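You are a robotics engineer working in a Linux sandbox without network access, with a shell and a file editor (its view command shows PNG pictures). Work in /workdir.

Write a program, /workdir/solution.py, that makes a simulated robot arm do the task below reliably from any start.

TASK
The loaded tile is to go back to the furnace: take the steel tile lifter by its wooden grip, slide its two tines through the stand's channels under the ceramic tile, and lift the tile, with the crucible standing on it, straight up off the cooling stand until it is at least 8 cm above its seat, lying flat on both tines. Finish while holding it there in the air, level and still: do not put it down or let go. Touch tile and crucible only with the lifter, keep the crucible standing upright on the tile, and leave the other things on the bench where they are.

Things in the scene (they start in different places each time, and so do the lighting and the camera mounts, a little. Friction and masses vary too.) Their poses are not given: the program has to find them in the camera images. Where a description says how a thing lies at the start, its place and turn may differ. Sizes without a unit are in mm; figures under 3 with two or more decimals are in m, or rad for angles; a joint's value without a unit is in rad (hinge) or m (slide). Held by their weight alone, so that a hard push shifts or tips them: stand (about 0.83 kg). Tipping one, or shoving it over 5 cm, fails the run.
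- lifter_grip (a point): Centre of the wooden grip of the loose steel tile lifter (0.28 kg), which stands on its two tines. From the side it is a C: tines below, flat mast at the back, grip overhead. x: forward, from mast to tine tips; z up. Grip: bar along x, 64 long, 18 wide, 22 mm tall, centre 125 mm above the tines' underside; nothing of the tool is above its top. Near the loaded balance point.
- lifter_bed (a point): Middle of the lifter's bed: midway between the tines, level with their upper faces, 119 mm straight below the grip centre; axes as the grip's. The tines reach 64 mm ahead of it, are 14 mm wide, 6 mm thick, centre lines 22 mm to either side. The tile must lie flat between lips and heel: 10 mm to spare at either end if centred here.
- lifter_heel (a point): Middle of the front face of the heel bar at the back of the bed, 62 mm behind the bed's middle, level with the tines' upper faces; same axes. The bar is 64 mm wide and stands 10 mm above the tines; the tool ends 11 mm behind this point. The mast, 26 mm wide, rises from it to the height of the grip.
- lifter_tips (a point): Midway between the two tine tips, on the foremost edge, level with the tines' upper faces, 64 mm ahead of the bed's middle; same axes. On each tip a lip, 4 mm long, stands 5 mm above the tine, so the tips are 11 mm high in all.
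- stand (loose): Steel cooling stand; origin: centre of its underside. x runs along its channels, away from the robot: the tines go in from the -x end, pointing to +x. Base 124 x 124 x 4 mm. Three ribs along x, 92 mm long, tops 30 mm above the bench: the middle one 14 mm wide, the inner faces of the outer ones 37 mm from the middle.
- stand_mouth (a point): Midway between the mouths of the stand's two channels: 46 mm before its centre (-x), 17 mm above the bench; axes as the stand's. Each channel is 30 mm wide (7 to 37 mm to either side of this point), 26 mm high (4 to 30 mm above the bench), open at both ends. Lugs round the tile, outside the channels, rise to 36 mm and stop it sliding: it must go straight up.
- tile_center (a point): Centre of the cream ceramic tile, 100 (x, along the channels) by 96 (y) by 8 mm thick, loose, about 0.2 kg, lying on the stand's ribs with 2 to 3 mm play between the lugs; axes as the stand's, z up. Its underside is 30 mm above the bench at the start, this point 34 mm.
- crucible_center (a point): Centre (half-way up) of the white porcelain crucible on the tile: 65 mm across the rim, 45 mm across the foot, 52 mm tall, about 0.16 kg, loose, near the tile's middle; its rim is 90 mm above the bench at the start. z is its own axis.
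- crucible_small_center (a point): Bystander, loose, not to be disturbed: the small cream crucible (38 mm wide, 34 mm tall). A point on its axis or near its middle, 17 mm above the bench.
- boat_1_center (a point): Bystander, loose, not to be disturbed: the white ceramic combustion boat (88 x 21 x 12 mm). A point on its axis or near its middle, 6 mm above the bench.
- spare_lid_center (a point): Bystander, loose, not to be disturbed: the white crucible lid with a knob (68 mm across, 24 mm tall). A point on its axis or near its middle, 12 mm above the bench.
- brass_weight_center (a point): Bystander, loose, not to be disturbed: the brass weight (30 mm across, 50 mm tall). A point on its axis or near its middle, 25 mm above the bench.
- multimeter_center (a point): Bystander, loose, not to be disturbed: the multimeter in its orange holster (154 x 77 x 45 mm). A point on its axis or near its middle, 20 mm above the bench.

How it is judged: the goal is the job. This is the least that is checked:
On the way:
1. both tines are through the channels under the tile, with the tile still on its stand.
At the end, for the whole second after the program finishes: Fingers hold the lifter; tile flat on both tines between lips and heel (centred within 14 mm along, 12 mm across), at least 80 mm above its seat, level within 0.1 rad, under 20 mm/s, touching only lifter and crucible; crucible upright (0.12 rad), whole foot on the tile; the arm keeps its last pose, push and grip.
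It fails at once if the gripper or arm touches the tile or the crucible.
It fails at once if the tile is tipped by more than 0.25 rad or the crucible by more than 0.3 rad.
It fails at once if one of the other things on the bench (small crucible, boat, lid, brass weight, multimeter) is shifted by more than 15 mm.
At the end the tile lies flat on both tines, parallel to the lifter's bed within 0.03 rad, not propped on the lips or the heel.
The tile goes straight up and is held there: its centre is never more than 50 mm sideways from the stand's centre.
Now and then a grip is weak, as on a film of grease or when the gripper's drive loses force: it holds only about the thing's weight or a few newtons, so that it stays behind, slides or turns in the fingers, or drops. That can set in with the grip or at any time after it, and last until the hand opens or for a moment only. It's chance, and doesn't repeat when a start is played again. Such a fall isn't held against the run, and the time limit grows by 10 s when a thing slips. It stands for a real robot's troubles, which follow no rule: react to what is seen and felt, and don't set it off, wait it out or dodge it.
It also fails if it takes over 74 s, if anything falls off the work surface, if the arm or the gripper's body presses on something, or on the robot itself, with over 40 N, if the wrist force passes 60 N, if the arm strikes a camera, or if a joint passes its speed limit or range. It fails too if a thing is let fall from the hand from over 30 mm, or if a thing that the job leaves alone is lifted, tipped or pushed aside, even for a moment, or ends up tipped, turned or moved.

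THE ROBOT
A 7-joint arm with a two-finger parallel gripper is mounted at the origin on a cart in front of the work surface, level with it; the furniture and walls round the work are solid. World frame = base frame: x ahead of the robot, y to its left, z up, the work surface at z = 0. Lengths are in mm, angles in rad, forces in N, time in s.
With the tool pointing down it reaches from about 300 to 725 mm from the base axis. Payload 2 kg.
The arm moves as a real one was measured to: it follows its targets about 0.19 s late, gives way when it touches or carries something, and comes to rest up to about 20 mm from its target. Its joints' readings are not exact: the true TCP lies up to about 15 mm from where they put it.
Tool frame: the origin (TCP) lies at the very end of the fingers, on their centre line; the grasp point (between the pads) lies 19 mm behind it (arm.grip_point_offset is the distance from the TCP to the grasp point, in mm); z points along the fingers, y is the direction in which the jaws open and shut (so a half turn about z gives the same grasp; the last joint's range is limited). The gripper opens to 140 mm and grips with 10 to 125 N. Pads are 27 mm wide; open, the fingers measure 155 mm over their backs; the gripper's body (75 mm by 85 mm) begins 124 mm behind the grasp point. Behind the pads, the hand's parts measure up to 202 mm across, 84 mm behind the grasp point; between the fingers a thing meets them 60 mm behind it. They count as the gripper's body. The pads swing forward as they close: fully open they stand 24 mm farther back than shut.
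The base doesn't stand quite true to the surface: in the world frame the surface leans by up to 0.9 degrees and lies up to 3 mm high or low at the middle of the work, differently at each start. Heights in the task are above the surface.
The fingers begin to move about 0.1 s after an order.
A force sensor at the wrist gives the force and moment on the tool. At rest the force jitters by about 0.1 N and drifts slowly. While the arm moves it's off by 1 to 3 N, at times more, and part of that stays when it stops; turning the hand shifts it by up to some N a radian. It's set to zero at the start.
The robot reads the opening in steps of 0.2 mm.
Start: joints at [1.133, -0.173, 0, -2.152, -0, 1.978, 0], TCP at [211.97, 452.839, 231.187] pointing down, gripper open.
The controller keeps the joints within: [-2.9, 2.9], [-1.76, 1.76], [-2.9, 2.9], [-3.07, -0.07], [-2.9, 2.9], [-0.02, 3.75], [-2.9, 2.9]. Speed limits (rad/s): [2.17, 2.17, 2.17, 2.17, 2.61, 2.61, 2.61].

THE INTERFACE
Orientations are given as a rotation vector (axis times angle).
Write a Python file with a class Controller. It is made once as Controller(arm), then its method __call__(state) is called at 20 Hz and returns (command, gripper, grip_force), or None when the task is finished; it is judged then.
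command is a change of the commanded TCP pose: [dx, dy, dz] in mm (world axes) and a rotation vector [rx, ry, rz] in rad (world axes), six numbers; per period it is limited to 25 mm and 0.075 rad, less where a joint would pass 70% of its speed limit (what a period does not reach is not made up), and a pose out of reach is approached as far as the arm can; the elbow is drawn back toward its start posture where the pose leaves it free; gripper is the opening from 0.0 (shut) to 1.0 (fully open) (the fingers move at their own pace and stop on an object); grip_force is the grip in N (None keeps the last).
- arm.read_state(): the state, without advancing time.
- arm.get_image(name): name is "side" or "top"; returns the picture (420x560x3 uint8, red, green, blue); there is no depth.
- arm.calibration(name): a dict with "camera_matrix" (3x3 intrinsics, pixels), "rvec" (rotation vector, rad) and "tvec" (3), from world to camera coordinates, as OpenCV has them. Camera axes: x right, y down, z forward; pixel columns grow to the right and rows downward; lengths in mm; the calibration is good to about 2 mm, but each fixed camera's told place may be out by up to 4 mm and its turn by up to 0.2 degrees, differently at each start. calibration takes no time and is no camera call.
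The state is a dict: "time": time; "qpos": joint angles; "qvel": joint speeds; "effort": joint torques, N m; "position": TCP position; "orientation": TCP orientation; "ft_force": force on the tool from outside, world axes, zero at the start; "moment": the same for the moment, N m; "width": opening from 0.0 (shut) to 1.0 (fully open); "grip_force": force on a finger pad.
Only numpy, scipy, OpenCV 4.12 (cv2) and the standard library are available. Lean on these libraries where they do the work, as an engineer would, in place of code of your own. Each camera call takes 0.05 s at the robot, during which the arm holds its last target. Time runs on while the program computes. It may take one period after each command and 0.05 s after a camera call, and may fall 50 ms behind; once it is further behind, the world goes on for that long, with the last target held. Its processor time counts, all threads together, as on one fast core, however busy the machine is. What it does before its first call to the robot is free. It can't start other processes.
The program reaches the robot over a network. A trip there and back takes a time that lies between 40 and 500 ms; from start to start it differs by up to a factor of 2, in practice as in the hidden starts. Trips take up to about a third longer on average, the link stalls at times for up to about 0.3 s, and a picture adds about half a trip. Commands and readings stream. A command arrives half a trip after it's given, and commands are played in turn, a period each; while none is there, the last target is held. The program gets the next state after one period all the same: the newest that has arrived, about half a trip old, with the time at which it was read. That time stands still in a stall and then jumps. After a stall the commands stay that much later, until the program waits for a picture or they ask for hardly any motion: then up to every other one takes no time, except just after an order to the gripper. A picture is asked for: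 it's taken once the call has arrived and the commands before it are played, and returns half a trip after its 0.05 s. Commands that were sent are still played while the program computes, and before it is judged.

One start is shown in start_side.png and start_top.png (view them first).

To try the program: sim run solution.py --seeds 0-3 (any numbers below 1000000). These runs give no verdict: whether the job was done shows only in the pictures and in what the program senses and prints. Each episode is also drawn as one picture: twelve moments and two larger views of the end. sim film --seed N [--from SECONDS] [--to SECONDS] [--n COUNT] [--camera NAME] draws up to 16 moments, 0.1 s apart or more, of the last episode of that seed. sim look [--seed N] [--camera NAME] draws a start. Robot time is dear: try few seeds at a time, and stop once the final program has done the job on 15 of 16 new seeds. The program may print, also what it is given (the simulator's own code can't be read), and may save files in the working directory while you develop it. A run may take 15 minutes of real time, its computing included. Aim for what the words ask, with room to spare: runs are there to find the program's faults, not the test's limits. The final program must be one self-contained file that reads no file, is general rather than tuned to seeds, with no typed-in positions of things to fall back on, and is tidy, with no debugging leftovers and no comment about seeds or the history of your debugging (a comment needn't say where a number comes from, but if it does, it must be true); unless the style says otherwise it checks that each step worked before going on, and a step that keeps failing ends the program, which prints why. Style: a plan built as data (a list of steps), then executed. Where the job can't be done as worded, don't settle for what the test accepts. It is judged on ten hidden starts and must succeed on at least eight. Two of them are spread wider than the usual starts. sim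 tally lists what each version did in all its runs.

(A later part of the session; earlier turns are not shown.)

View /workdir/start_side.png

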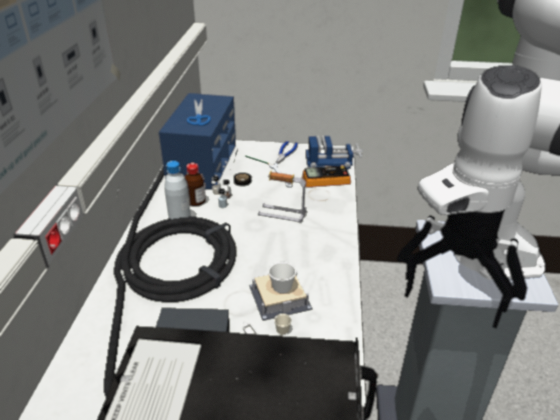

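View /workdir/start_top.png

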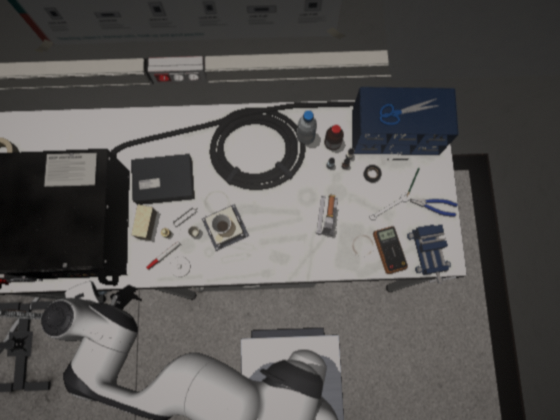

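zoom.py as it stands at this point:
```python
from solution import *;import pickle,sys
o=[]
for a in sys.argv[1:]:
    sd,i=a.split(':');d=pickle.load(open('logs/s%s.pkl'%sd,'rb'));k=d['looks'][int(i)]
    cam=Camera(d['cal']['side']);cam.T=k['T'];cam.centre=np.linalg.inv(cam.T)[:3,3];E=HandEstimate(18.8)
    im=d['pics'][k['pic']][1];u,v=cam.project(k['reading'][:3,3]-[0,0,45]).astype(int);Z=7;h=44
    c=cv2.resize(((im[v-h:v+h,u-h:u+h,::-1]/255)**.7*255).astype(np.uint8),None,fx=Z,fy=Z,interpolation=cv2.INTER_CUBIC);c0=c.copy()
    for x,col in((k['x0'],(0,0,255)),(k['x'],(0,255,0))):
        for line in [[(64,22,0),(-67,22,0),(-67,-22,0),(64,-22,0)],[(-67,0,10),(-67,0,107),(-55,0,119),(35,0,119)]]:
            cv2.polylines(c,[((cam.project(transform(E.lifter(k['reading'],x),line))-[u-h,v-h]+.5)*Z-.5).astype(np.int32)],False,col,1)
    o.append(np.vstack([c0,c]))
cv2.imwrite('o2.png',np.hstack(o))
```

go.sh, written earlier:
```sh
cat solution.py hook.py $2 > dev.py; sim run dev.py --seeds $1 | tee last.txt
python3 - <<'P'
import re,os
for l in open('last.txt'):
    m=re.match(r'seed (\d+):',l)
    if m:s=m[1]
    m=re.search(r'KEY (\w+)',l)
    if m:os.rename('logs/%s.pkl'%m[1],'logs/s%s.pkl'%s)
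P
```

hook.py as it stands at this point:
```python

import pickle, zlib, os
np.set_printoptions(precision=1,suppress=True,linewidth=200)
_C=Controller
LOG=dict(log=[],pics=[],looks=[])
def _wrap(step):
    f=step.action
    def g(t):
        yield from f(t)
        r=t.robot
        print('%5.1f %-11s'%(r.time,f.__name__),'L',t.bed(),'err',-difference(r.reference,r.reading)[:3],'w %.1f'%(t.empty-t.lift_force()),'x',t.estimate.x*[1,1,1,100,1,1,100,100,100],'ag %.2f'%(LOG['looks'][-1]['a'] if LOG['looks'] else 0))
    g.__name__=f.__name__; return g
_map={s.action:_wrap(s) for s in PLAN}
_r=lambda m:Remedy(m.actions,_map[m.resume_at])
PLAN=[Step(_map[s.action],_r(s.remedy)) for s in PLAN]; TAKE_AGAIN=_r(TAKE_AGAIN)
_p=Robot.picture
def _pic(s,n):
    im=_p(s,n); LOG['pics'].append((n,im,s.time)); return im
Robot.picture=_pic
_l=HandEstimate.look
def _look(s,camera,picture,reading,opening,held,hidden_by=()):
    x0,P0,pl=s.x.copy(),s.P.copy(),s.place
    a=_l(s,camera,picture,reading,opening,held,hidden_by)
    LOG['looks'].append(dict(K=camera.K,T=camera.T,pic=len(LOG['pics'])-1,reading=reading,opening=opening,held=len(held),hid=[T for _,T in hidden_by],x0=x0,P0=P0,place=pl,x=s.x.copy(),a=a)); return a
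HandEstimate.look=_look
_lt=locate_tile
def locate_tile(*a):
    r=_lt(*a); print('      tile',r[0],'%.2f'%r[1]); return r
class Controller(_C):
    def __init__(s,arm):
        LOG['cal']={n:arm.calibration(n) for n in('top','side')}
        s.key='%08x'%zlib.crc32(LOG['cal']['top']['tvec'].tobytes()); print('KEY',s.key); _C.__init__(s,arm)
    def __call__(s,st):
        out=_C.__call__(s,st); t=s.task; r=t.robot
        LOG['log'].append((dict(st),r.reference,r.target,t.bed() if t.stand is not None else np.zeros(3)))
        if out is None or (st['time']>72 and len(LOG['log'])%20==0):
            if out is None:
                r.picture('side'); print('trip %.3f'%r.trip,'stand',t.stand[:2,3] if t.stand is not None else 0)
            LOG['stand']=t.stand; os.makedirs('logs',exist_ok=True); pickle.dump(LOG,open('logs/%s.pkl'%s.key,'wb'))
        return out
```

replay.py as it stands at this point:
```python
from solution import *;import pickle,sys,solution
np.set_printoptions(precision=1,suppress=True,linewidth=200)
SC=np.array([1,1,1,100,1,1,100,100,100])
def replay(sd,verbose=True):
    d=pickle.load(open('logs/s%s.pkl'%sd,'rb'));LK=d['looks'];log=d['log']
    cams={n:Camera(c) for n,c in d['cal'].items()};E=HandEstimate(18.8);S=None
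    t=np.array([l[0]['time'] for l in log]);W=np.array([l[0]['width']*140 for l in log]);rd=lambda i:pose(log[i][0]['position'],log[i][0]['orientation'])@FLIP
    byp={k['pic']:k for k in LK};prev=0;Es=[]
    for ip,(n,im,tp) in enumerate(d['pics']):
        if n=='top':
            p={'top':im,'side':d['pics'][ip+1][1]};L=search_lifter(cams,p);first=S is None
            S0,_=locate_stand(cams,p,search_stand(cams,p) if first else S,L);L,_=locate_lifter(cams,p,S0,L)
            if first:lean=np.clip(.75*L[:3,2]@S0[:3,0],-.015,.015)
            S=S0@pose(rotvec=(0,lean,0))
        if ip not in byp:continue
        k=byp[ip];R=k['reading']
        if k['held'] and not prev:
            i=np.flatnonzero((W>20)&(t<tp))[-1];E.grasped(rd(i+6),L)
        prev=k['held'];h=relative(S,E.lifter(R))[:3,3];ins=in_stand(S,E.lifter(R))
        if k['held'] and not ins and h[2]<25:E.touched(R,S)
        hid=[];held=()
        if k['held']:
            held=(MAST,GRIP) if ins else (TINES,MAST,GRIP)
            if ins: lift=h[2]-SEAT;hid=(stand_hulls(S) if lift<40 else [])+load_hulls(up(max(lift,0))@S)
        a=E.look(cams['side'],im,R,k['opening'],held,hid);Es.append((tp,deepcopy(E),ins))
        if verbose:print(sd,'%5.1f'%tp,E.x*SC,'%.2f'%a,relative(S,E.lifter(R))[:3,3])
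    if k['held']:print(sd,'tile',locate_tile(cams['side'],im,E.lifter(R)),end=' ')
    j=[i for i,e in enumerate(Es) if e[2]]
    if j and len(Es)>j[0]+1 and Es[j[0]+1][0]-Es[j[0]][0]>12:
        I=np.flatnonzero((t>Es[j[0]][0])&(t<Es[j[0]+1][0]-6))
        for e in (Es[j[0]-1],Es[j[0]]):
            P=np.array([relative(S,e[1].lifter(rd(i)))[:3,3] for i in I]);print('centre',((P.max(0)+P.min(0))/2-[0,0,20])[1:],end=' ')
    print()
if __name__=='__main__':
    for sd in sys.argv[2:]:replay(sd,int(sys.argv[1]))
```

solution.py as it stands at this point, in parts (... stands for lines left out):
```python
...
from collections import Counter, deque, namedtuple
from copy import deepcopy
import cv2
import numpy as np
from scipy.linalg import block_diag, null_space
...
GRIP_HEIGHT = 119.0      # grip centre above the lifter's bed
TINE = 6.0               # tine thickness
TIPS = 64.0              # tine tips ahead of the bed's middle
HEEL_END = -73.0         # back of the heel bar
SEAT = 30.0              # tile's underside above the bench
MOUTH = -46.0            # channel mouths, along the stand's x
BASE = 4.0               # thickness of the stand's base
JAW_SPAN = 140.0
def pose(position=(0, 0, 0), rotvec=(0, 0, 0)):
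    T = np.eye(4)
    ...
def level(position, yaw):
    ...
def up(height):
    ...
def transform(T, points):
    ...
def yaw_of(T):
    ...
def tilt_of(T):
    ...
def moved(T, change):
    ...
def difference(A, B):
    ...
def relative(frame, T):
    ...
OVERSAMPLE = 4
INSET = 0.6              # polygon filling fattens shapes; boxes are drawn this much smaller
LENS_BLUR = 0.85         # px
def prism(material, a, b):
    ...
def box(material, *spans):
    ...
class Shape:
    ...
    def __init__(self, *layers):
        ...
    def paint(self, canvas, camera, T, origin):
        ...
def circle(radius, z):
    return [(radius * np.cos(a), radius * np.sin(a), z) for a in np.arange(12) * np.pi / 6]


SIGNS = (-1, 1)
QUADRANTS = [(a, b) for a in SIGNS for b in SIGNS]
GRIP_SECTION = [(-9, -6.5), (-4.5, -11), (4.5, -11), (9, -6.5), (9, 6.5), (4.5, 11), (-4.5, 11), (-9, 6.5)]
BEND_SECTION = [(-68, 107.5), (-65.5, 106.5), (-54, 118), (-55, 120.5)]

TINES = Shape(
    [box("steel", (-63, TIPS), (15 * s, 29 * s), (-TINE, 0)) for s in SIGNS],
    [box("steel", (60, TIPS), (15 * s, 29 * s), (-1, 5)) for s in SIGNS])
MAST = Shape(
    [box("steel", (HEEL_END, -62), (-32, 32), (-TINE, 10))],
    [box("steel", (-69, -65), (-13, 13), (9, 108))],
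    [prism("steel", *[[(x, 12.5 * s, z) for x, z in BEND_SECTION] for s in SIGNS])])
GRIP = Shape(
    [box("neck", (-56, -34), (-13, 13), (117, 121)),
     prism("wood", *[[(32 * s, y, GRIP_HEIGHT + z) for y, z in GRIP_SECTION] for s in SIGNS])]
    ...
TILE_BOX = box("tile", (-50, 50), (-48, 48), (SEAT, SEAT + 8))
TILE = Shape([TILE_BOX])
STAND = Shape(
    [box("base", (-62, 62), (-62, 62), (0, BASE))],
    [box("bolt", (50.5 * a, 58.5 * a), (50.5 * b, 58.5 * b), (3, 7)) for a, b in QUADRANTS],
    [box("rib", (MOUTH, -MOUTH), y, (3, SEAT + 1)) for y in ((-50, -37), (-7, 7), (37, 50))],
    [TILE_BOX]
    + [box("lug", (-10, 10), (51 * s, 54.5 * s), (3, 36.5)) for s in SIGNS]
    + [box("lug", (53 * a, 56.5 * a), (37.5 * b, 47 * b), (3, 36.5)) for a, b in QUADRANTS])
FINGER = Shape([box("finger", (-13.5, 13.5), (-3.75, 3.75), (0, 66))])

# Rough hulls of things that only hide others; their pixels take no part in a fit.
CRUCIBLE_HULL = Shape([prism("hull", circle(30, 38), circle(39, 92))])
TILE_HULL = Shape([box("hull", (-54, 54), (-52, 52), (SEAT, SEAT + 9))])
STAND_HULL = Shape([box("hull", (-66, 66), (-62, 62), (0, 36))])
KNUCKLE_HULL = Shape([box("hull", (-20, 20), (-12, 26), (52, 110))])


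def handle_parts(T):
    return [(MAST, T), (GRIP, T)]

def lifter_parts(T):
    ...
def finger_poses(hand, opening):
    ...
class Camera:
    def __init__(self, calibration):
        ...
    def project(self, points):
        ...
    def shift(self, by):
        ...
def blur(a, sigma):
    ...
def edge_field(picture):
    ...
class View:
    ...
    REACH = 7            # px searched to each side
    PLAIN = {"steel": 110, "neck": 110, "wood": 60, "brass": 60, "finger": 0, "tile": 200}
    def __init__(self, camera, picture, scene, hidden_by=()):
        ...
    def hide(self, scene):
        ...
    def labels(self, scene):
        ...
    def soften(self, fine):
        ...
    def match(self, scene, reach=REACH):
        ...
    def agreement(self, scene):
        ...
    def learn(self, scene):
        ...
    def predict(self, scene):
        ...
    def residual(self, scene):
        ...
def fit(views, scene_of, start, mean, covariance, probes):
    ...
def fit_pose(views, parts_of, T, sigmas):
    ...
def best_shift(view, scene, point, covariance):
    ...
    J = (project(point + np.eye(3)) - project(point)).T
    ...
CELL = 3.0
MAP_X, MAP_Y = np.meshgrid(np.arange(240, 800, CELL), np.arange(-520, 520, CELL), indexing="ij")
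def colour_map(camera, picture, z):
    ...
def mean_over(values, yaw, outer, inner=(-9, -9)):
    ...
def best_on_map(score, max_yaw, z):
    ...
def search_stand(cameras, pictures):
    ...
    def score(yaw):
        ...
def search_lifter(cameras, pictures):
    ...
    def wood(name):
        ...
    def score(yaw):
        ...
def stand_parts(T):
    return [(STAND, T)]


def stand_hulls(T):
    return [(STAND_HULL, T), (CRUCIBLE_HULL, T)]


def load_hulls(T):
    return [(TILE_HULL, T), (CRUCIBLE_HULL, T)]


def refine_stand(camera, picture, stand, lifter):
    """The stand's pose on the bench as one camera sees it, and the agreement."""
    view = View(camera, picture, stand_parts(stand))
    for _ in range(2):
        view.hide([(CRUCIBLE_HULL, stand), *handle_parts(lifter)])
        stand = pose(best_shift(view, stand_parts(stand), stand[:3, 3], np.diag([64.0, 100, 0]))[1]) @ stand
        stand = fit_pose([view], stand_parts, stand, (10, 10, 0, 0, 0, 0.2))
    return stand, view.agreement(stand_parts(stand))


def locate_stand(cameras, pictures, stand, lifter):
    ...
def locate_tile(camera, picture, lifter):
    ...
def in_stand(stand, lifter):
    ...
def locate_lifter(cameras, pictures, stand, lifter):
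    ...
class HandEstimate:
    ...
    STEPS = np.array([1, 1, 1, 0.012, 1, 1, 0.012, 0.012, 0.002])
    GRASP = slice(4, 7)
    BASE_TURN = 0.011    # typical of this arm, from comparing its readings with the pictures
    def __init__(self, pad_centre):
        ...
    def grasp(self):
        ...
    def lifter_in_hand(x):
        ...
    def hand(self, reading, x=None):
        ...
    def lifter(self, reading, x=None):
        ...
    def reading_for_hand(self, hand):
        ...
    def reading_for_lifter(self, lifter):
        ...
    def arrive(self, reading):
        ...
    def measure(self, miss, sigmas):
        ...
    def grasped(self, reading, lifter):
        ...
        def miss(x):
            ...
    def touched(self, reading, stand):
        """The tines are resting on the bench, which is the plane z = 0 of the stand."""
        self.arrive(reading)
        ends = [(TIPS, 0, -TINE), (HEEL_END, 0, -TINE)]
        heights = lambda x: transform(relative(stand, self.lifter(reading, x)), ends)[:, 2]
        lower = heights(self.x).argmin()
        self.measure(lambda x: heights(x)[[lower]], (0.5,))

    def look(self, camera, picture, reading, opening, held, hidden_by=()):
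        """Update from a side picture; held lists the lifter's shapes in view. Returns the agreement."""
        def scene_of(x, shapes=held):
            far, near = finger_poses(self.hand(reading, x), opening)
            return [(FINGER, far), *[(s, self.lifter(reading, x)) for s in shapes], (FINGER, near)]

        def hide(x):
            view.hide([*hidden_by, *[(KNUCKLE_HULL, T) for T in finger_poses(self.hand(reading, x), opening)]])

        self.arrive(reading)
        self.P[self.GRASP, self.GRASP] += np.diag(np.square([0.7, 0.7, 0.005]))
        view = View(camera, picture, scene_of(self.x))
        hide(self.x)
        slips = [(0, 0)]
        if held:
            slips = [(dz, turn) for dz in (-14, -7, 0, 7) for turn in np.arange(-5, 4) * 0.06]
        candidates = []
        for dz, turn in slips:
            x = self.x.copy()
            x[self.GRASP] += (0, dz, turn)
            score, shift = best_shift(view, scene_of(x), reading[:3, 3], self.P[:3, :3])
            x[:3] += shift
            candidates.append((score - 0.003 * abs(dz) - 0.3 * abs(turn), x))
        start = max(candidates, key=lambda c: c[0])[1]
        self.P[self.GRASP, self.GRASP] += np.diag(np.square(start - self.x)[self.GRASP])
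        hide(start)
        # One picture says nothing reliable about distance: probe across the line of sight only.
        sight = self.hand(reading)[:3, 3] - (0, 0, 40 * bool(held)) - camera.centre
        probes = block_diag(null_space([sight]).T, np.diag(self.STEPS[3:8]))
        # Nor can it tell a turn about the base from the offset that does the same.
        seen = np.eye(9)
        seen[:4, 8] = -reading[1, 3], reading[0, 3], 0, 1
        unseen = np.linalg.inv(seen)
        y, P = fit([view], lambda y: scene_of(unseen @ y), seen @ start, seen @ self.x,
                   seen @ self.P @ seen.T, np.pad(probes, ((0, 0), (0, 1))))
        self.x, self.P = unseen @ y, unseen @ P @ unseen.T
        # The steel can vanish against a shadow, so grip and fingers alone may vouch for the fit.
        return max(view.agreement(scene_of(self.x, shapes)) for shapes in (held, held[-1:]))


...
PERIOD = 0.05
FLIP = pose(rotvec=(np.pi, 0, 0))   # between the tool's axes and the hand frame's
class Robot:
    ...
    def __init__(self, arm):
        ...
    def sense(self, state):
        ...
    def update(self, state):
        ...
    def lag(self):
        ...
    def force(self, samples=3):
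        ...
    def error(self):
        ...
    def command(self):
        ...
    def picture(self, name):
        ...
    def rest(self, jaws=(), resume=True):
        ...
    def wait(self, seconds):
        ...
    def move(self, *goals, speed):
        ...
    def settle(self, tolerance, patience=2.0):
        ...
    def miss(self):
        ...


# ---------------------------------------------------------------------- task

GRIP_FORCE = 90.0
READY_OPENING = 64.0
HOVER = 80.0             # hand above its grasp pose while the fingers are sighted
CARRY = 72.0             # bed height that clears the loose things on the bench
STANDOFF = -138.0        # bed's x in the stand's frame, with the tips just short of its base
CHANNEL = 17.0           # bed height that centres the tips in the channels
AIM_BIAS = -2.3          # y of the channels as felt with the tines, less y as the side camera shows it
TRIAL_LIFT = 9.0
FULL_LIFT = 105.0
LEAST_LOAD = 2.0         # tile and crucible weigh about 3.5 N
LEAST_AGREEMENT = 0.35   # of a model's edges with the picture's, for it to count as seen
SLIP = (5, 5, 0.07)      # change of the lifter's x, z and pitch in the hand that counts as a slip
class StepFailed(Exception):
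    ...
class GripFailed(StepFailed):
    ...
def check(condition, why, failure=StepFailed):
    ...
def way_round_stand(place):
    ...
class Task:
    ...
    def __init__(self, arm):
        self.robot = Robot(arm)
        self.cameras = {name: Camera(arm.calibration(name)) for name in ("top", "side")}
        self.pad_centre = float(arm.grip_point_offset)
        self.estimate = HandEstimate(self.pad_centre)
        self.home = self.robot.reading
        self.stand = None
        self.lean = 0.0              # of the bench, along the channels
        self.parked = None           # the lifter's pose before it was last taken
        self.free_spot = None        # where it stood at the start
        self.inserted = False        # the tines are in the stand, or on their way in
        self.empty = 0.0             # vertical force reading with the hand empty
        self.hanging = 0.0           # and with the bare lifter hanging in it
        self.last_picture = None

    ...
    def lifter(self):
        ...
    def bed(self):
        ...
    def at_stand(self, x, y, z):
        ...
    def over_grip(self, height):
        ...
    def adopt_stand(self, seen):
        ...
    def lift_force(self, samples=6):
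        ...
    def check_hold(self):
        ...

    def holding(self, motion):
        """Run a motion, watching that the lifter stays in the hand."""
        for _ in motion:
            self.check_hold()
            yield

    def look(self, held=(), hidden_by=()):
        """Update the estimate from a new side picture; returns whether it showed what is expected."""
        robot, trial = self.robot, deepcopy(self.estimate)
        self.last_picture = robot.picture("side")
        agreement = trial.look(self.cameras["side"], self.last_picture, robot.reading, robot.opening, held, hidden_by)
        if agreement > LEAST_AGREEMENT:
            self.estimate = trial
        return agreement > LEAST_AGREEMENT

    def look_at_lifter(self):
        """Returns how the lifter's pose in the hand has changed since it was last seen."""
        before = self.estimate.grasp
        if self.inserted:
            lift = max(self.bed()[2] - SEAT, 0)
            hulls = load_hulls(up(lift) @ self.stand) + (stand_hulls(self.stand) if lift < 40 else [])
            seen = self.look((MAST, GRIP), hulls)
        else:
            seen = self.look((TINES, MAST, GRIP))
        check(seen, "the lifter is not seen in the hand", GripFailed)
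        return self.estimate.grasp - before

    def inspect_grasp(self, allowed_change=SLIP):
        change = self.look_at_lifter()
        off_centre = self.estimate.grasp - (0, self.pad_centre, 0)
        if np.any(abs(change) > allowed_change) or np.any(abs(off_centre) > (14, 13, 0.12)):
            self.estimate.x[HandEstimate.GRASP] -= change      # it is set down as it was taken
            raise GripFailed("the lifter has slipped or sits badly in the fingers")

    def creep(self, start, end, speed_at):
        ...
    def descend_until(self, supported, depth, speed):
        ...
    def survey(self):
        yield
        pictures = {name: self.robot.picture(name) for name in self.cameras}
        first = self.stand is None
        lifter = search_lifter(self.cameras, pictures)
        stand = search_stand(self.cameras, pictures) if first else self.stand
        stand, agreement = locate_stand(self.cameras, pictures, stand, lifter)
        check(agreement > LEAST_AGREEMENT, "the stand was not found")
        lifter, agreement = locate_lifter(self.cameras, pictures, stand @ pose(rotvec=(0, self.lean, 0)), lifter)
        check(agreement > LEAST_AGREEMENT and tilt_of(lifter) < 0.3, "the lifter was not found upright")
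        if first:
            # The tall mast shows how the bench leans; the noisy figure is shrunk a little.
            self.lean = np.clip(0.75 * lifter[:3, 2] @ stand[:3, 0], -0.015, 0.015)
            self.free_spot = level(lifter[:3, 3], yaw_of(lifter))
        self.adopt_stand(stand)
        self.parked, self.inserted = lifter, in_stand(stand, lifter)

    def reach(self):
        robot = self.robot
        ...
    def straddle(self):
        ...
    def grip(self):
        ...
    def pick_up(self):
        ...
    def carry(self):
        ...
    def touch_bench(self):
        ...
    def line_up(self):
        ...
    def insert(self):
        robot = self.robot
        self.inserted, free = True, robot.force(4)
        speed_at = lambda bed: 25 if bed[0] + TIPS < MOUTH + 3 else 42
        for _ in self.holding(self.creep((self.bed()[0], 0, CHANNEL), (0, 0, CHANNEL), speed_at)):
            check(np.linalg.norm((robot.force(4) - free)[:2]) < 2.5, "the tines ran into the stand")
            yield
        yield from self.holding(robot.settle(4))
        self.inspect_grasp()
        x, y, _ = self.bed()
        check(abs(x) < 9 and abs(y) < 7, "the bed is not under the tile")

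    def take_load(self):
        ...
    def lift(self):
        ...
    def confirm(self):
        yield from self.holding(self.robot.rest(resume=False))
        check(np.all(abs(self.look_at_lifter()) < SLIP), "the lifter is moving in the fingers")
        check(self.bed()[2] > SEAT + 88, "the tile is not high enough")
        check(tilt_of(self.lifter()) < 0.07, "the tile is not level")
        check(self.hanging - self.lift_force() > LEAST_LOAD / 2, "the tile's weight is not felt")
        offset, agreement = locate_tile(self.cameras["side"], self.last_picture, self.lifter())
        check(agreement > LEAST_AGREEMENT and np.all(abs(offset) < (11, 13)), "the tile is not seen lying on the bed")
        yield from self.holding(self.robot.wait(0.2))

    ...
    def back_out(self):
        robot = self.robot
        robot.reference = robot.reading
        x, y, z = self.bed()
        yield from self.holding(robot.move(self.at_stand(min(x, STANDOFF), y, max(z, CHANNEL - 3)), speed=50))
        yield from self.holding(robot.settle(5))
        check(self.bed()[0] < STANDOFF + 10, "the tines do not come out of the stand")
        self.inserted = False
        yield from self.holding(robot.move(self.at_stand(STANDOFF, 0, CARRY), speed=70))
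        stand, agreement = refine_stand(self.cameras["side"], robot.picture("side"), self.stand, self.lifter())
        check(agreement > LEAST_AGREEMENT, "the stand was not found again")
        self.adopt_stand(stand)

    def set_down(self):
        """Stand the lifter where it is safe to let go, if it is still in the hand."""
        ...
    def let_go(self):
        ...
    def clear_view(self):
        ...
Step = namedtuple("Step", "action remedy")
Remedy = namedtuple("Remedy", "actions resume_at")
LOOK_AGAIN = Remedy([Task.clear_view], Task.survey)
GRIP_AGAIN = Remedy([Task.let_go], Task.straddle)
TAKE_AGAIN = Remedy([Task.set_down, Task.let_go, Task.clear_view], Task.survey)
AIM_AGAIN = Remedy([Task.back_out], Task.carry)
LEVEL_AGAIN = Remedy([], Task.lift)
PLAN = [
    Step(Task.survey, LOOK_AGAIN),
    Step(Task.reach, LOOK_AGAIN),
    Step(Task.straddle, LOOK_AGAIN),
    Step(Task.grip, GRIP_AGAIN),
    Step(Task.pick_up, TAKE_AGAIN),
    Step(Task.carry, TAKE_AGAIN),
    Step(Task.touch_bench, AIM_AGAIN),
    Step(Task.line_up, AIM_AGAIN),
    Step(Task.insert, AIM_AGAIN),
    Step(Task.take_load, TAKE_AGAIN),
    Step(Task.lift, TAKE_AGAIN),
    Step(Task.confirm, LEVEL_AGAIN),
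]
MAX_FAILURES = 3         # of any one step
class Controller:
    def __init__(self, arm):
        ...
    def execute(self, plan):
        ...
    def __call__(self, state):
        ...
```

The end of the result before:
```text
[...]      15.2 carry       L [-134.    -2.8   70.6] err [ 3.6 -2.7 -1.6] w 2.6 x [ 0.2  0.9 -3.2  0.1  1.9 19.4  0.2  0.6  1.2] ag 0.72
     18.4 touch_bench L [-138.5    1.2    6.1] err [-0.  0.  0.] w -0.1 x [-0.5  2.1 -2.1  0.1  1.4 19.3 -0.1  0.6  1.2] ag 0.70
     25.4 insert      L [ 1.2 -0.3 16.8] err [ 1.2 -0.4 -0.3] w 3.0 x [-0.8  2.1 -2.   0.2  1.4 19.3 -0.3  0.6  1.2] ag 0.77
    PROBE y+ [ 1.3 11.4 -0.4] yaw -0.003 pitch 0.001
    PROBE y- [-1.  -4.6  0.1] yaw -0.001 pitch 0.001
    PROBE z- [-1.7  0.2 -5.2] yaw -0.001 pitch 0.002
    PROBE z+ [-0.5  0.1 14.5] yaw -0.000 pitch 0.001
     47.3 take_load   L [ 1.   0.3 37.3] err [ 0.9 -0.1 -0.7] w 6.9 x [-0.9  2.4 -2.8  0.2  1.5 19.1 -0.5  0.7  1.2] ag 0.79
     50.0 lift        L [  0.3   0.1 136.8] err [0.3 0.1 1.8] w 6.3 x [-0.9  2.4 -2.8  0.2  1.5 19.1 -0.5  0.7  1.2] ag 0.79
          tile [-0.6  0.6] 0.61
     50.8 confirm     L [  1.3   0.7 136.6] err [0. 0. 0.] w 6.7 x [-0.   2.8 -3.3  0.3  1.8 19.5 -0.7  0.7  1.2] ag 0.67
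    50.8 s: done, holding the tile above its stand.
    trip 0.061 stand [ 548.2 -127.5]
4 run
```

```bash
cd /workdir; sed -i 's/^AIM_BIAS = -2.3 .*/AIM_BIAS = -1.0          # mean y of the channels as felt with the tines, less y as the side camera shows it/' solution.py
sed -i 's/E.lifter(k\[.reading.\],x)/E.lifter(k["reading"],np.r_[x,0,0][:9])/' zoom.py; python3 zoom.py 12:3 12:4 12:6; cp o2.png o3.png
cat > inj_head.py <<'E'

_C2=Controller
class Controller(_C2):
    fired=None
    def __call__(s,st):
        out=_C2.__call__(s,st)
        if out is None: return None
        t=s.task
        if s.fired is None and t.parked is not None and t.robot.squeeze>50 and WHEN(t,t.bed()): s.fired=st['time']; print('INJECT',st['time'],t.bed())
        if s.fired is not None and st['time']-s.fired<DUR: return out[0],19.5/140,out[2]
        return out
E
(cat inj_head.py; echo 'DUR=.45; WHEN=lambda t,b: b[2]>60 and abs(b[1])<130 and not t.inserted') > i1.py
(cat inj_head.py; echo 'DUR=.45; WHEN=lambda t,b: t.inserted and b[0]>-80') > i2.py
(cat inj_head.py; echo 'DUR=.45; WHEN=lambda t,b: t.inserted and b[2]>80') > i3.py
for a in "8 i1.py" "9 i2.py" "10 i3.py"; do bash go.sh $a | grep -v -E "KEY|printed" | cut -c1-150; done
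```

View /workdir/o3.png

```text
seed 8: ran (52.14 s, 2.54 s of it while the program computed)
  peaks (forces smoothed over 0.04 s; joint_speed as a share of its limit): {'wrist_N': 7.01, 'joint_speed': 0.33}
      0.3 survey      L [-361.   341.4  131.9] err [-0. -0. -0.] w 0.0 x [ 0.   0.   0.   0.   0.  18.8  0.   0.   1.1] ag 0.00
      6.9 reach       L [  25.6 -310.7   86.4] err [-3.   1.3  0.1] w -0.1 x [-5.7  0.5 -1.8  0.3  0.  18.8  0.   0.   1.1] ag 0.85
      9.6 straddle    L [  35.3 -311.4    7.2] err [ 0.9  0.5 -0.9] w -0.0 x [-5.7  0.5 -1.8  0.3  0.  18.8  0.   0.   1.1] ag 0.85
     11.0 grip        L [  36.  -311.3    8.1] err [-0. -0. -0.] w -0.5 x [-5.7  0.5 -1.8  0.3 -1.1 19.4 -0.9  0.   1.1] ag 0.85
     13.4 pick_up     L [  36.1 -310.5   73.3] err [ 0.   0.1 -0.7] w 3.0 x [-6.3  0.3 -2.7  0.4 -0.3 20.1 -0.2  0.7  1.1] ag 0.66
    INJECT 15.5833 [-112.5 -128.6   72. ]
    15.9 s: carry failed: the gripper lost its force.
     21.1 survey      L [-366.9  343.1  131.4] err [0.8 0.1 0.8] w 0.1 x [-6.3  0.3 -2.7  0.4 -0.3 20.1 -0.2  0.7  1.1] ag 0.66
     26.3 reach       L [-104.6  -73.8   91.4] err [ 0.5 -0.   0.5] w -0.1 x [-4.8  0.1 -2.4  0.4 -0.3 20.1 -0.1  0.7  1.1] ag 0.90
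     28.1 straddle    L [-107.5  -73.6   10.7] err [-0.  -0.1  0.1] w -0.0 x [-4.8  0.1 -2.4  0.4 -0.3 20.1 -0.1  0.7  1.1] ag 0.90
     29.6 grip        L [-102.8  -73.1    9.4] err [-0. -0. -0.] w -5.2 x [-4.8  0.1 -2.4  0.4 -1.2 18.1 -3.3  0.7  1.1] ag 0.90
     31.7 pick_up     L [-101.1  -73.5   75.9] err [ 0.6 -0.   0.2] w 2.9 x [-5.3 -0.5 -3.   0.6  1.5 19.  -1.9  0.8  1.1] ag 0.84
     34.0 carry       L [-142.2   -5.2   73.9] err [-4.  -3.8  1.5] w 2.6 x [-5.7 -1.2 -2.3  0.6  1.5 18.7 -2.   0.9  1.2] ag 0.80
     37.0 touch_bench L [-138.5   -2.5    6.4] err [ 0. -0. -0.] w -0.9 x [-5.9 -5.1 -4.8  0.7  1.2 18.7 -2.   1.   1.2] ag 0.80
     39.0 line_up     L [-137.3    0.5   15.8] err [ 0.9  0.4 -0.2] w 2.7 x [-5.9 -5.1 -4.8  0.7  1.2 18.7 -2.   1.   1.2] ag 0.80
     44.3 insert      L [ 2.3 -0.7 16.5] err [ 1.4 -0.9 -0.3] w 2.6 x [-5.1 -4.9 -4.9  0.7  1.1 18.6 -2.2  1.1  1.2] ag 0.91
     47.2 take_load   L [-0.6 -1.4 40.1] err [-1.1 -1.3  1. ] w 6.4 x [-5.1 -4.8 -5.   0.7  1.1 18.8 -2.2  1.1  1.2] ag 0.95
     49.7 lift        L [  0.3   0.5 136.7] err [0.3 0.4 1.7] w 6.4 x [-5.1 -4.8 -5.   0.7  1.1 18.8 -2.2  1.1  1.2] ag 0.95
          tile [0.2 1.4] 0.48
     50.6 confirm     L [  1.6   0.8 136.9] err [-0.  0.  0.] w 6.4 x [-3.8 -4.6 -5.2  0.8  1.  19.1 -2.6  1.1  1.2] ag 0.84
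    50.6 s: done, holding the tile above its stand.
    trip 0.061 stand [539.8  84.5]
seed 8 drawn, picture: /workdir/pics/film_35_8.png
1 run
seed 9: ran (57.03 s, 2.55 s of it while the program computed)
  peaks (forces smoothed over 0.04 s; joint_speed as a share of its limit): {'wrist_N': 6.54, 'joint_speed': 0.27}
      0.4 survey      L [-257.6  602.8  126. ] err [ 0. -0. -0.] w 0.0 x [ 0.   0.   0.   0.   0.  18.8  0.   0.   1.1] ag 0.00
      5.5 reach       L [ 22.1 287.6  80.5] err [-0.1  0.6 -0.5] w 0.1 x [ 0.3  1.5 -2.8 -0.1  0.  18.8  0.   0.   1.2] ag 0.82
      7.7 straddle    L [ 23.1 283.8   5. ] err [ 0.1 -0.8  1.1] w 0.0 x [ 0.3  1.5 -2.8 -0.1  0.  18.8  0.   0.   1.2] ag 0.82
      9.2 grip        L [ 20.5 285.9   3.9] err [-0. -0. -0.] w -3.9 x [ 0.3  1.5 -2.8 -0.1 -0.3 18.5  1.7  0.   1.2] ag 0.82
     11.6 pick_up     L [ 22.1 287.1  70.3] err [0.4 1.7 0.2] w 2.8 x [ 0.6  0.  -5.   0.   3.1 20.8  3.   0.3  1.1] ag 0.84
     15.7 carry       L [-132.4   -2.7   70. ] err [ 4.7 -2.1 -1.1] w 2.9 x [ 2.   0.3 -6.   0.2  2.5 20.7  3.2  0.3  1.2] ag 0.63
     19.4 touch_bench L [-137.9    3.8    5.7] err [-0. -0.  0.] w -1.1 x [ 1.7  3.8 -4.   0.2  2.  20.5  3.4  0.4  1.2] ag 0.71
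     22.3 line_up     L [-138.3    0.2   15.6] err [-0.4  0.2 -0.4] w 2.7 x [ 1.7  3.8 -4.   0.2  2.  20.5  3.4  0.4  1.2] ag 0.71
    INJECT 25.175 [-78.3  -2.1  16.9]
    25.5 s: insert failed: the gripper lost its force.
     31.7 survey      L [-261.   605.1  123. ] err [-1.1  0.8 -0.7] w -0.3 x [ 1.7  3.8 -4.   0.2  2.  20.5  3.4  0.4  1.2] ag 0.71
     37.2 reach       L [-65.6  -5.3  86.9] err [ 2.2 -1.   0. ] w -0.1 x [ 1.7  4.1 -4.6  0.2  1.9 20.5  3.4  0.4  1.2] ag 0.72
     40.4 straddle    L [-66.3  -4.5   6.8] err [ 0.2 -0.1 -0.6] w -0.0 x [ 1.7  4.1 -4.6  0.2  1.9 20.5  3.4  0.4  1.2] ag 0.72
     41.9 grip        L [-59.4  -3.5   6.1] err [-0. -0. -0.] w -3.2 x [ 1.7  4.1 -4.6  0.2 -0.7 19.3 -3.9  0.4  1.2] ag 0.72
     44.3 pick_up     L [-56.7  -5.3  18.3] err [ 1.8 -0.3 -0.5] w 2.8 x [ 1.1  2.8 -5.2  0.2  1.8 21.8 -3.5  0.4  1.2] ag 0.74
     44.3 carry       L [-56.7  -5.3  18.3] err [ 1.8 -0.3 -0.5] w 2.8 x [ 1.1  2.8 -5.2  0.2  1.8 21.8 -3.5  0.4  1.2] ag 0.74
     44.3 touch_bench L [-56.7  -5.3  18.3] err [ 1.8 -0.3 -0.5] w 2.8 x [ 1.1  2.8 -5.2  0.2  1.8 21.8 -3.5  0.4  1.2] ag 0.74
     45.5 line_up     L [-56.7  -0.9  17.1] err [ 1.  -0.9  1.1] w 2.5 x [ 1.1  2.8 -5.2  0.2  1.8 21.8 -3.5  0.4  1.2] ag 0.74
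     49.2 insert      L [ 0.9 -1.3 16.2] err [ 1.1 -0.9 -0.8] w 2.8 x [ 1.   2.7 -5.2  0.2  1.7 21.8 -3.9  0.4  1.2] ag 0.74
     51.9 take_load   L [ 0.1  0.2 40.6] err [-0.3  0.2  1.7] w 5.8 x [ 0.9  2.8 -5.4  0.2  1.6 21.8 -4.3  0.5  1.2] ag 0.74
     54.5 lift        L [  0.6  -0.  136.8] err [0.6 0.1 1.8] w 5.7 x [ 0.9  2.8 -5.4  0.2  1.6 21.8 -4.3  0.5  1.2] ag 0.74
          tile [-1.7  2.7] 0.53
     55.4 confirm     L [  1.3   0.1 136.8] err [-0. -0.  0.] w 6.0 x [ 2.   2.9 -5.4  0.2  1.6 21.8 -4.4  0.4  1.2] ag 0.53
    55.4 s: done, holding the tile above its stand.
    trip 0.106 stand [ 542.5 -108.3]
seed 9 drawn, picture: /workdir/pics/film_36_9.png
1 run
seed 10: ran (78.56 s, 3.28 s of it while the program computed)
  peaks (forces smoothed over 0.04 s; joint_speed as a share of its limit): {'wrist_N': 7.4, 'joint_speed': 0.29}
      0.4 survey      L [-428.4  270.9  126.9] err [-0.  0. -0.] w 0.0 x [ 0.   0.   0.   0.   0.  18.8  0.   0.   1.1] ag 0.00
      6.4 reach       L [   7.7 -225.6   78.7] err [ 1.4 -0.4 -0.3] w 0.0 x [-2.8  2.2 -5.8  0.1  0.  18.8  0.   0.   1.3] ag 0.93
     10.0 straddle    L [  10.4 -226.7    3.6] err [ 0.7  0.7 -1.2] w -0.0 x [-2.8  2.2 -5.8  0.1  0.  18.8  0.   0.   1.3] ag 0.93
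     11.5 grip        L [   9.4 -227.2    4.8] err [-0. -0. -0.] w 0.0 x [-2.8  2.1 -5.8  0.1 -1.5 19.6  0.4 -0.   1.3] ag 0.93
    11.5 s: pick_up failed: the gripper lost its force.
     18.5 survey      L [-434.   268.4  120.6] err [-1.  -0.9 -1.3] w -0.1 x [-2.8  2.1 -5.8  0.1 -1.5 19.6  0.4 -0.   1.3] ag 0.93
     24.4 reach       L [  11.6 -228.5   86.3] err [ 1.9 -0.5  0.9] w 0.2 x [-2.6  2.3 -6.   0.1 -1.7 19.7  0.4 -0.   1.3] ag 0.87
     26.7 straddle    L [  10.7 -228.6    5.9] err [ 0.8 -0.2  0.3] w 0.0 x [-2.6  2.3 -6.   0.1 -1.7 19.7  0.4 -0.   1.3] ag 0.87
     28.2 grip        L [  11.6 -227.5    4.7] err [-0. -0. -0.] w -2.4 x [-2.6  2.3 -6.1  0.1 -1.4 18.5  0.4  0.   1.3] ag 0.87
     30.6 pick_up     L [  12.4 -225.2   70.8] err [1.4 1.2 0.1] w 3.1 x [-2.3  2.  -6.5  0.2 -0.2 18.9  1.3  0.4  1.3] ag 0.83
     34.9 carry       L [-132.3    4.2   70.6] err [ 4.5  3.6 -2. ] w 2.5 x [-0.7  1.3 -6.5  0.5  0.9 19.5  1.4  0.5  1.2] ag 0.97
     38.3 touch_bench L [-137.    -2.3    6.5] err [ 0.  0. -0.] w -0.0 x [-2.3 -1.9 -6.5  0.6  0.8 19.7  1.5  0.5  1.2] ag 0.91
     40.7 line_up     L [-137.6    0.3   16.7] err [0.4 0.1 0.7] w 2.4 x [-2.3 -1.9 -6.5  0.6  0.8 19.7  1.5  0.5  1.2] ag 0.91
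     46.0 insert      L [ 2.5 -1.5 16.1] err [ 2.  -1.8 -0.4] w 2.5 x [-2.4 -1.7 -7.   0.6  1.  19.6  1.5  0.5  1.3] ag 0.97
     49.5 take_load   L [-1.4  0.2 39.6] err [-1.2  0.2  0.8] w 6.2 x [-2.7 -1.6 -7.2  0.6  1.1 19.5  1.4  0.5  1.3] ag 1.00
    INJECT 50.8917 [ 0.6  1.  81.4]
    51.2 s: lift failed: the gripper lost its force.
     56.4 survey      L [-435.4  273.   118.5] err [ 0.1  6.  -2. ] w -0.1 x [-2.7 -1.6 -7.2  0.6  1.1 19.5  1.4  0.5  1.3] ag 1.00
     61.7 reach       L [-9.7  0.9 89.9] err [ 0.2  0.8 -0.3] w -0.1 x [-2.  -1.2 -8.   0.7  1.1 19.9  1.4  0.5  1.3] ag 1.03
     63.6 straddle    L [-9.6 -1.2 11.6] err [-0.2 -0.3  0.5] w 0.1 x [-2.  -1.2 -8.   0.7  1.1 19.9  1.4  0.5  1.3] ag 1.03
     65.1 grip        L [-9.5  0.1 10. ] err [-0. -0. -0.] w -1.2 x [-2.  -1.2 -8.   0.7 -0.8 17.8  0.8  0.5  1.3] ag 1.03
     67.6 pick_up     L [-9.2  0.5 17.1] err [0.4 0.1 0.3] w 2.6 x [-2.2 -1.  -7.8  0.7 -0.4 17.3  0.9  0.6  1.3] ag 0.94
     67.6 carry       L [-9.2  0.5 17.1] err [0.4 0.1 0.3] w 2.6 x [-2.2 -1.  -7.8  0.7 -0.4 17.3  0.9  0.6  1.3] ag 0.94
     67.6 touch_bench L [-9.2  0.5 17.1] err [0.4 0.1 0.3] w 2.6 x [-2.2 -1.  -7.8  0.7 -0.4 17.3  0.9  0.6  1.3] ag 0.94
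     68.6 line_up     L [-9.   0.  17.1] err [ 0.4 -0.1  1.1] w 2.5 x [-2.2 -1.  -7.8  0.7 -0.4 17.3  0.9  0.6  1.3] ag 0.94
     70.5 insert      L [ 1.2  0.2 15.8] err [ 1.1  0.1 -1.1] w 2.5 x [-2.2 -1.  -7.7  0.7 -0.1 17.1  0.9  0.6  1.3] ag 0.97
     73.3 take_load   L [-2.8 -0.4 40.1] err [-2.5  0.3  1.1] w 6.0 x [-2.4 -1.  -7.8  0.8  0.1 17.2  0.8  0.6  1.3] ag 1.01
     75.9 lift        L [  0.5   0.3 137. ] err [0.5 0.1 2. ] w 5.8 x [-2.4 -1.  -7.8  0.8  0.1 17.2  0.8  0.6  1.3] ag 1.01
          tile [-1.8  2.4] 0.67
     76.9 confirm     L [  1.1   0.4 136.6] err [-0.  0. -0.] w 6.2 x [-1.6 -0.8 -8.1  0.9  0.2 17.2  0.7  0.5  1.3] ag 0.91
    76.9 s: done, holding the tile above its stand.
    trip 0.111 stand [562.   95.9]
seed 10 drawn, picture: /workdir/pics/film_37_10.png
1 run
```

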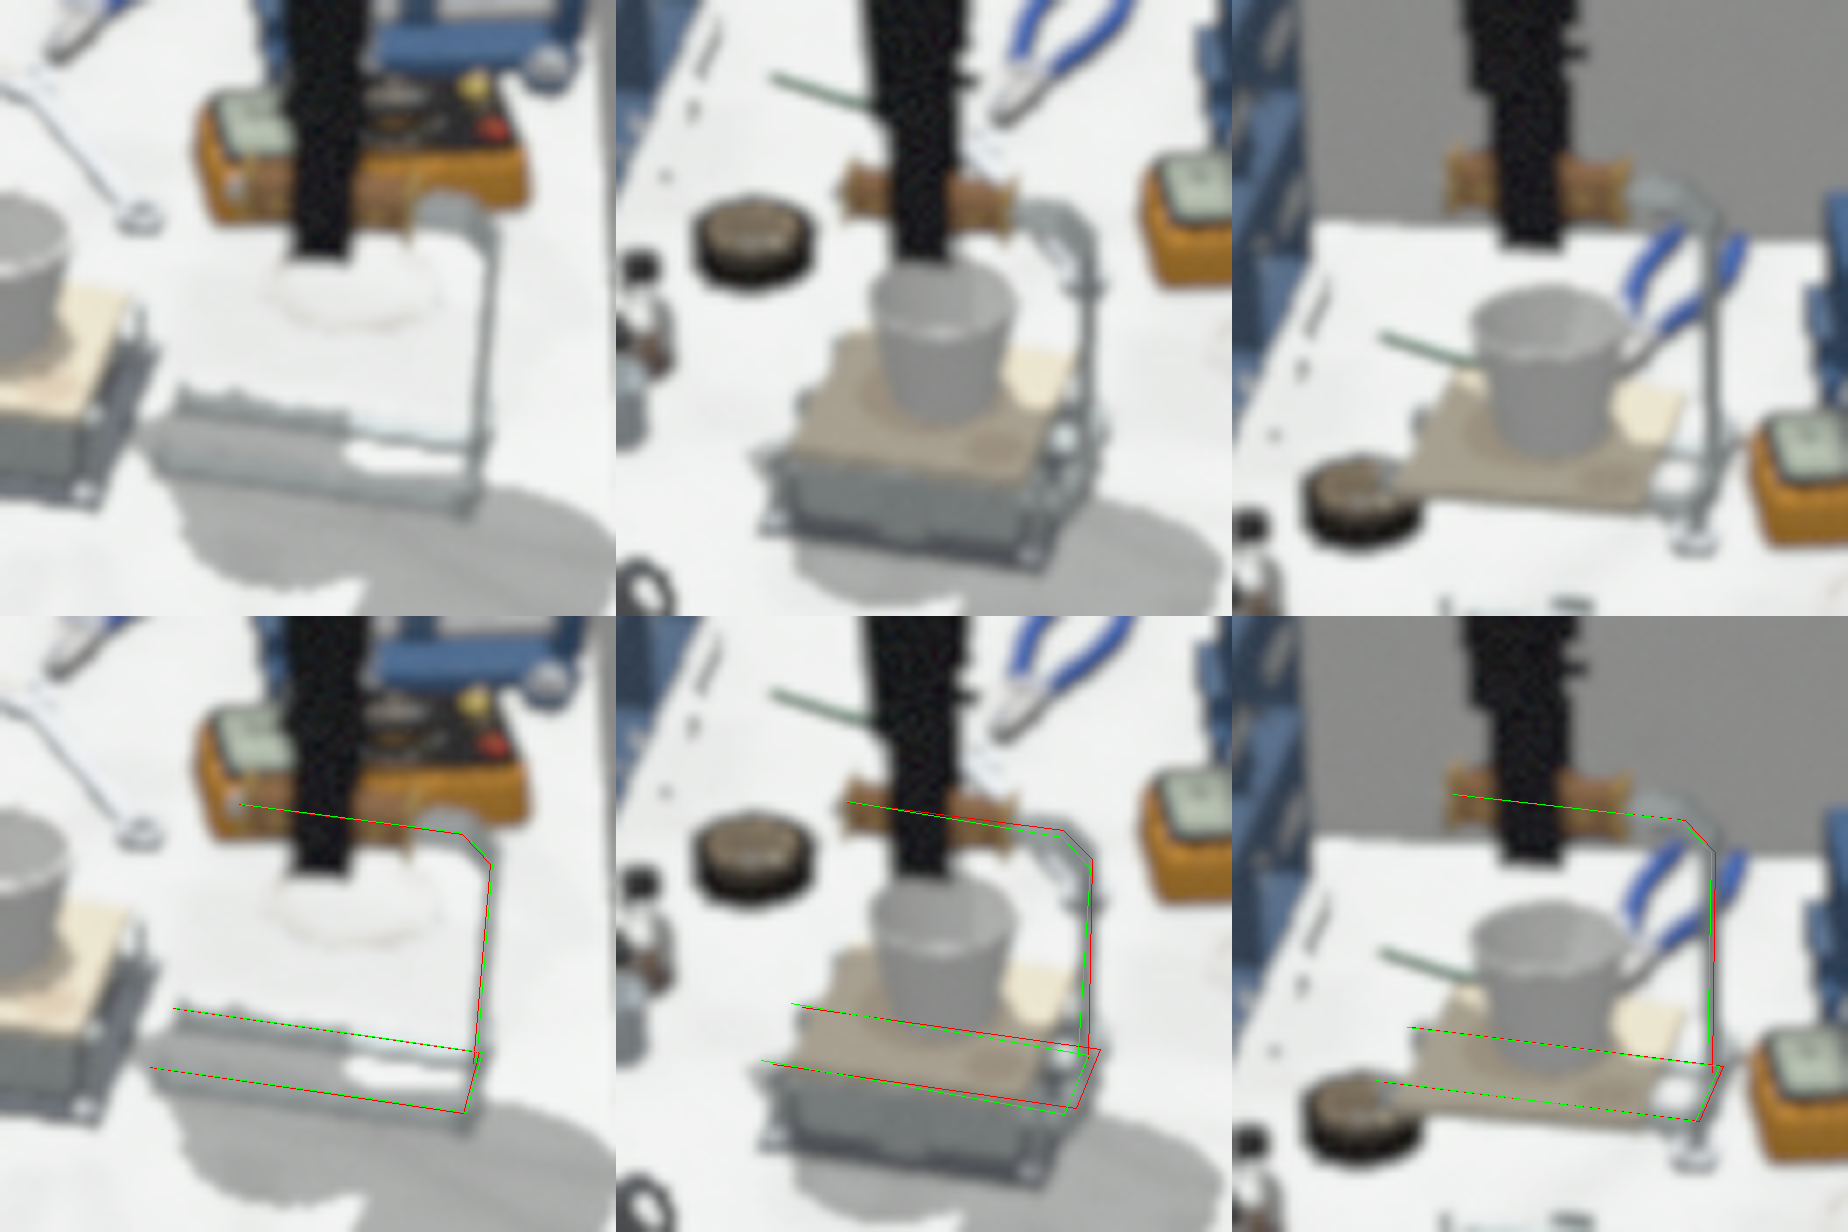

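```bash
cd /workdir; python3 - <<'E'
s=open('solution.py').read()
def rep(a,b,n=1):
    global s
    assert s.count(a)==n,(a,s.count(a))
    s=s.replace(a,b)
def between(a,b,new):
    global s
    i=s.index(a);j=s.index(b,i);s=s[:i]+new+s[j:]
rep('''(-1, 5)) for s in SIGNS])
MAST = Shape(
    [box("steel", (HEEL_END, -62), (-32, 32), (-TINE, 10))],
''','''(-1, 5)) for s in SIGNS]
    + [box("steel", (HEEL_END, -62), (-32, 32), (-TINE, 10))])
MAST = Shape(
''')
s=s.replace("TINES","FORK")
between("TILE_HULL =","STAND_HULL","")
between("def load_hulls","def refine_stand","")
rep("opening, held, hidden_by=()):","opening, held):")
rep("view.hide([*hidden_by, *[(KNUCKLE_HULL, T) for T in finger_poses(self.hand(reading, x), opening)]])","view.hide([(KNUCKLE_HULL, T) for T in finger_poses(self.hand(reading, x), opening)])")
rep("def look(self, held=(), hidden_by=()):","def look(self, held=()):")
rep("robot.opening, held, hidden_by)","robot.opening, held)")
between("    def look_at_lifter","    def inspect_grasp",'''    def look_at_lifter(self, failure):
        """Returns how the lifter's pose in the hand has changed since it was last seen."""
        before = self.estimate.grasp
        in_view = (MAST, GRIP) if self.inserted else (FORK, MAST, GRIP)
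        check(self.look(in_view), "the lifter is not seen in the hand", failure)
        return self.estimate.grasp - before

''')
rep("change = self.look_at_lifter()","change = self.look_at_lifter(GripFailed)")
rep("abs(self.look_at_lifter())","abs(self.look_at_lifter(StepFailed))")
rep('''            self.free_spot = level(lifter[:3, 3], yaw_of(lifter))
        self.adopt_stand(stand)
        self.parked, self.inserted = lifter, in_stand(stand, lifter)
''','''        self.adopt_stand(stand)
        self.parked, self.inserted = lifter, in_stand(stand, lifter)
        if first or not self.inserted:
            self.free_spot = level(lifter[:3, 3], yaw_of(lifter))
''')
rep("# where it stood at the start","# where it last stood on the bench")
rep('''"the tines ran into the stand")
''','''"the tines ran into the stand")
            check(self.lift_force(8) - free[2] < 2, "the lifter's weight went off the hand", GripFailed)
''')
rep("CARRY = 72.0","CARRY = 76.0")
open('solution.py','w').write(s)
h=open('hook.py').read().replace(",held,hidden_by=()",",held").replace(",held,hidden_by",",held").replace("hid=[T for _,T in hidden_by],","")
open('hook.py','w').write(h)
r=open('replay.py').read().replace("TINES","FORK").replace(",held,hid)",",held)").replace("if ins: lift","if 0: lift").replace("Es.append((tp,deepcopy(E),ins))","Es.append((tp,deepcopy(E),ins));AG.append(a)").replace("prev=0;","prev=0;AG=[];").replace("    print()\n","    print('pitch',np.array([e[1].x[6]*100 for e in Es[1:]]),'ag',(np.array(AG)*100).astype(int))\n")
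open('replay.py','w').write(r)
E
OMP_NUM_THREADS=1 python3 replay.py 0 0 1 3 4 5 6 7 8 9 10 11 12 13 14 15
```

```text
0 tile (array([  4.7, -20.9]), 0.6461148858070374) pitch [ 0.7  0.5  0.7  0.6  0.6 -0.2 -0.2 -0.3] ag [101  92  65  72  78 106  77 106  78]
1 tile (array([-3.2, -3.7]), 0.6625363230705261) pitch [0.4 0.6 0.9 0.9 1.1 0.5] ag [95 89 72 78 83 87 74]
3 tile (array([ 8.1, -4.3]), 0.5874712467193604) pitch [-1.8 -1.8 -1.  -1.1 -1.  -1.2 -1.3 -1.4] ag [86 24 89 83 66 70 78 86 81]
4 tile (array([0.3, 1.7]), 0.5435230731964111) centre [-1.5 -1.9] centre [-1.1 -2.5] pitch [0.3 0.3 0.5 0.5 0.2 0. ] ag [97 86 85 83 82 90 89]
5 tile (array([0.6, 3.1]), 0.5962392091751099) centre [ 0.  -4.5] centre [-0.  -4.4] pitch [0.3 0.3 0.1 0.3 0.3 0.1] ag [85 86 64 72 76 69 51]
6 tile (array([-0.3,  3.2]), 0.6853988766670227) centre [ 1.9 -2.5] centre [ 2.2 -2.5] pitch [1.3 1.1 1.2 0.9 0.9 0.9] ag [81 92 92 93 88 93 92]
7 tile (array([-0.3,  0.4]), 0.602896511554718) centre [ 1.6 -0.4] centre [ 1.7 -0.2] pitch [ 0.3  0.2 -0.1 -0.4 -0.8 -0.8] ag [85 90 72 70 74 81 66]
8 tile (array([0.5, 1.3]), 0.4788949489593506) pitch [-0.2 -0.1 -2.  -2.  -2.1 -2.1 -2.2 -2.4] ag [85 66 90 84 80 79 84 92 90]
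9 tile (array([-2.4,  3.1]), 0.5061269402503967) pitch [ 3.   3.2  3.4  3.4 -7.  -6.7 -6.4 -6.4] ag [81 83 63 70 71 74 77 78 55]
10 tile (array([-1.6,  2.4]), 0.6698096394538879) pitch [0.  1.3 1.4 1.5 1.5 1.4 1.4 0.5 0.6 0.7 0.8] ag [ 93  87  83  97  90  88  94 101  87  88  95  90]
11 tile (array([1.9, 2.4]), 0.6528629660606384) pitch [-0.2 -0.4 -0.5 -1.5 -0.5 -0.3] ag [76 62 81 86 77 80 89]
12 tile (array([ 4.7, -6.5]), 0.545166015625) centre [-3.  -2.6] centre [-2.7 -2.7] pitch [-0.7 -1.  -0.9 -1.  -1.3 -1.4] ag [98 99 73 73 79 82 71]
13 tile (array([ 0.2, -5.1]), 0.5170336365699768) centre [-3.1 -0.6] centre [-2.8 -0.6] pitch [0.7 0.9 1.  1.  0.8 0.8] ag [90 89 83 89 77 67 64]
14 tile (array([-3.1, -2.4]), 0.47061794996261597) centre [-1.6 -3. ] centre [-1.8 -2.5] pitch [ 0.   0.1 -0.1 -0.2 -0.4 -0.8 -0.9] ag [101 103  94  70  59  76  66  73]
15 tile (array([ 1.9, -1.8]), 0.6942883729934692) centre [-2.2 -0.9] centre [-1.9 -1.2] pitch [-3.1 -2.2 -1.9 -2.  -1.9 -2. ] ag [77 68 86 83 90 93 94]
```

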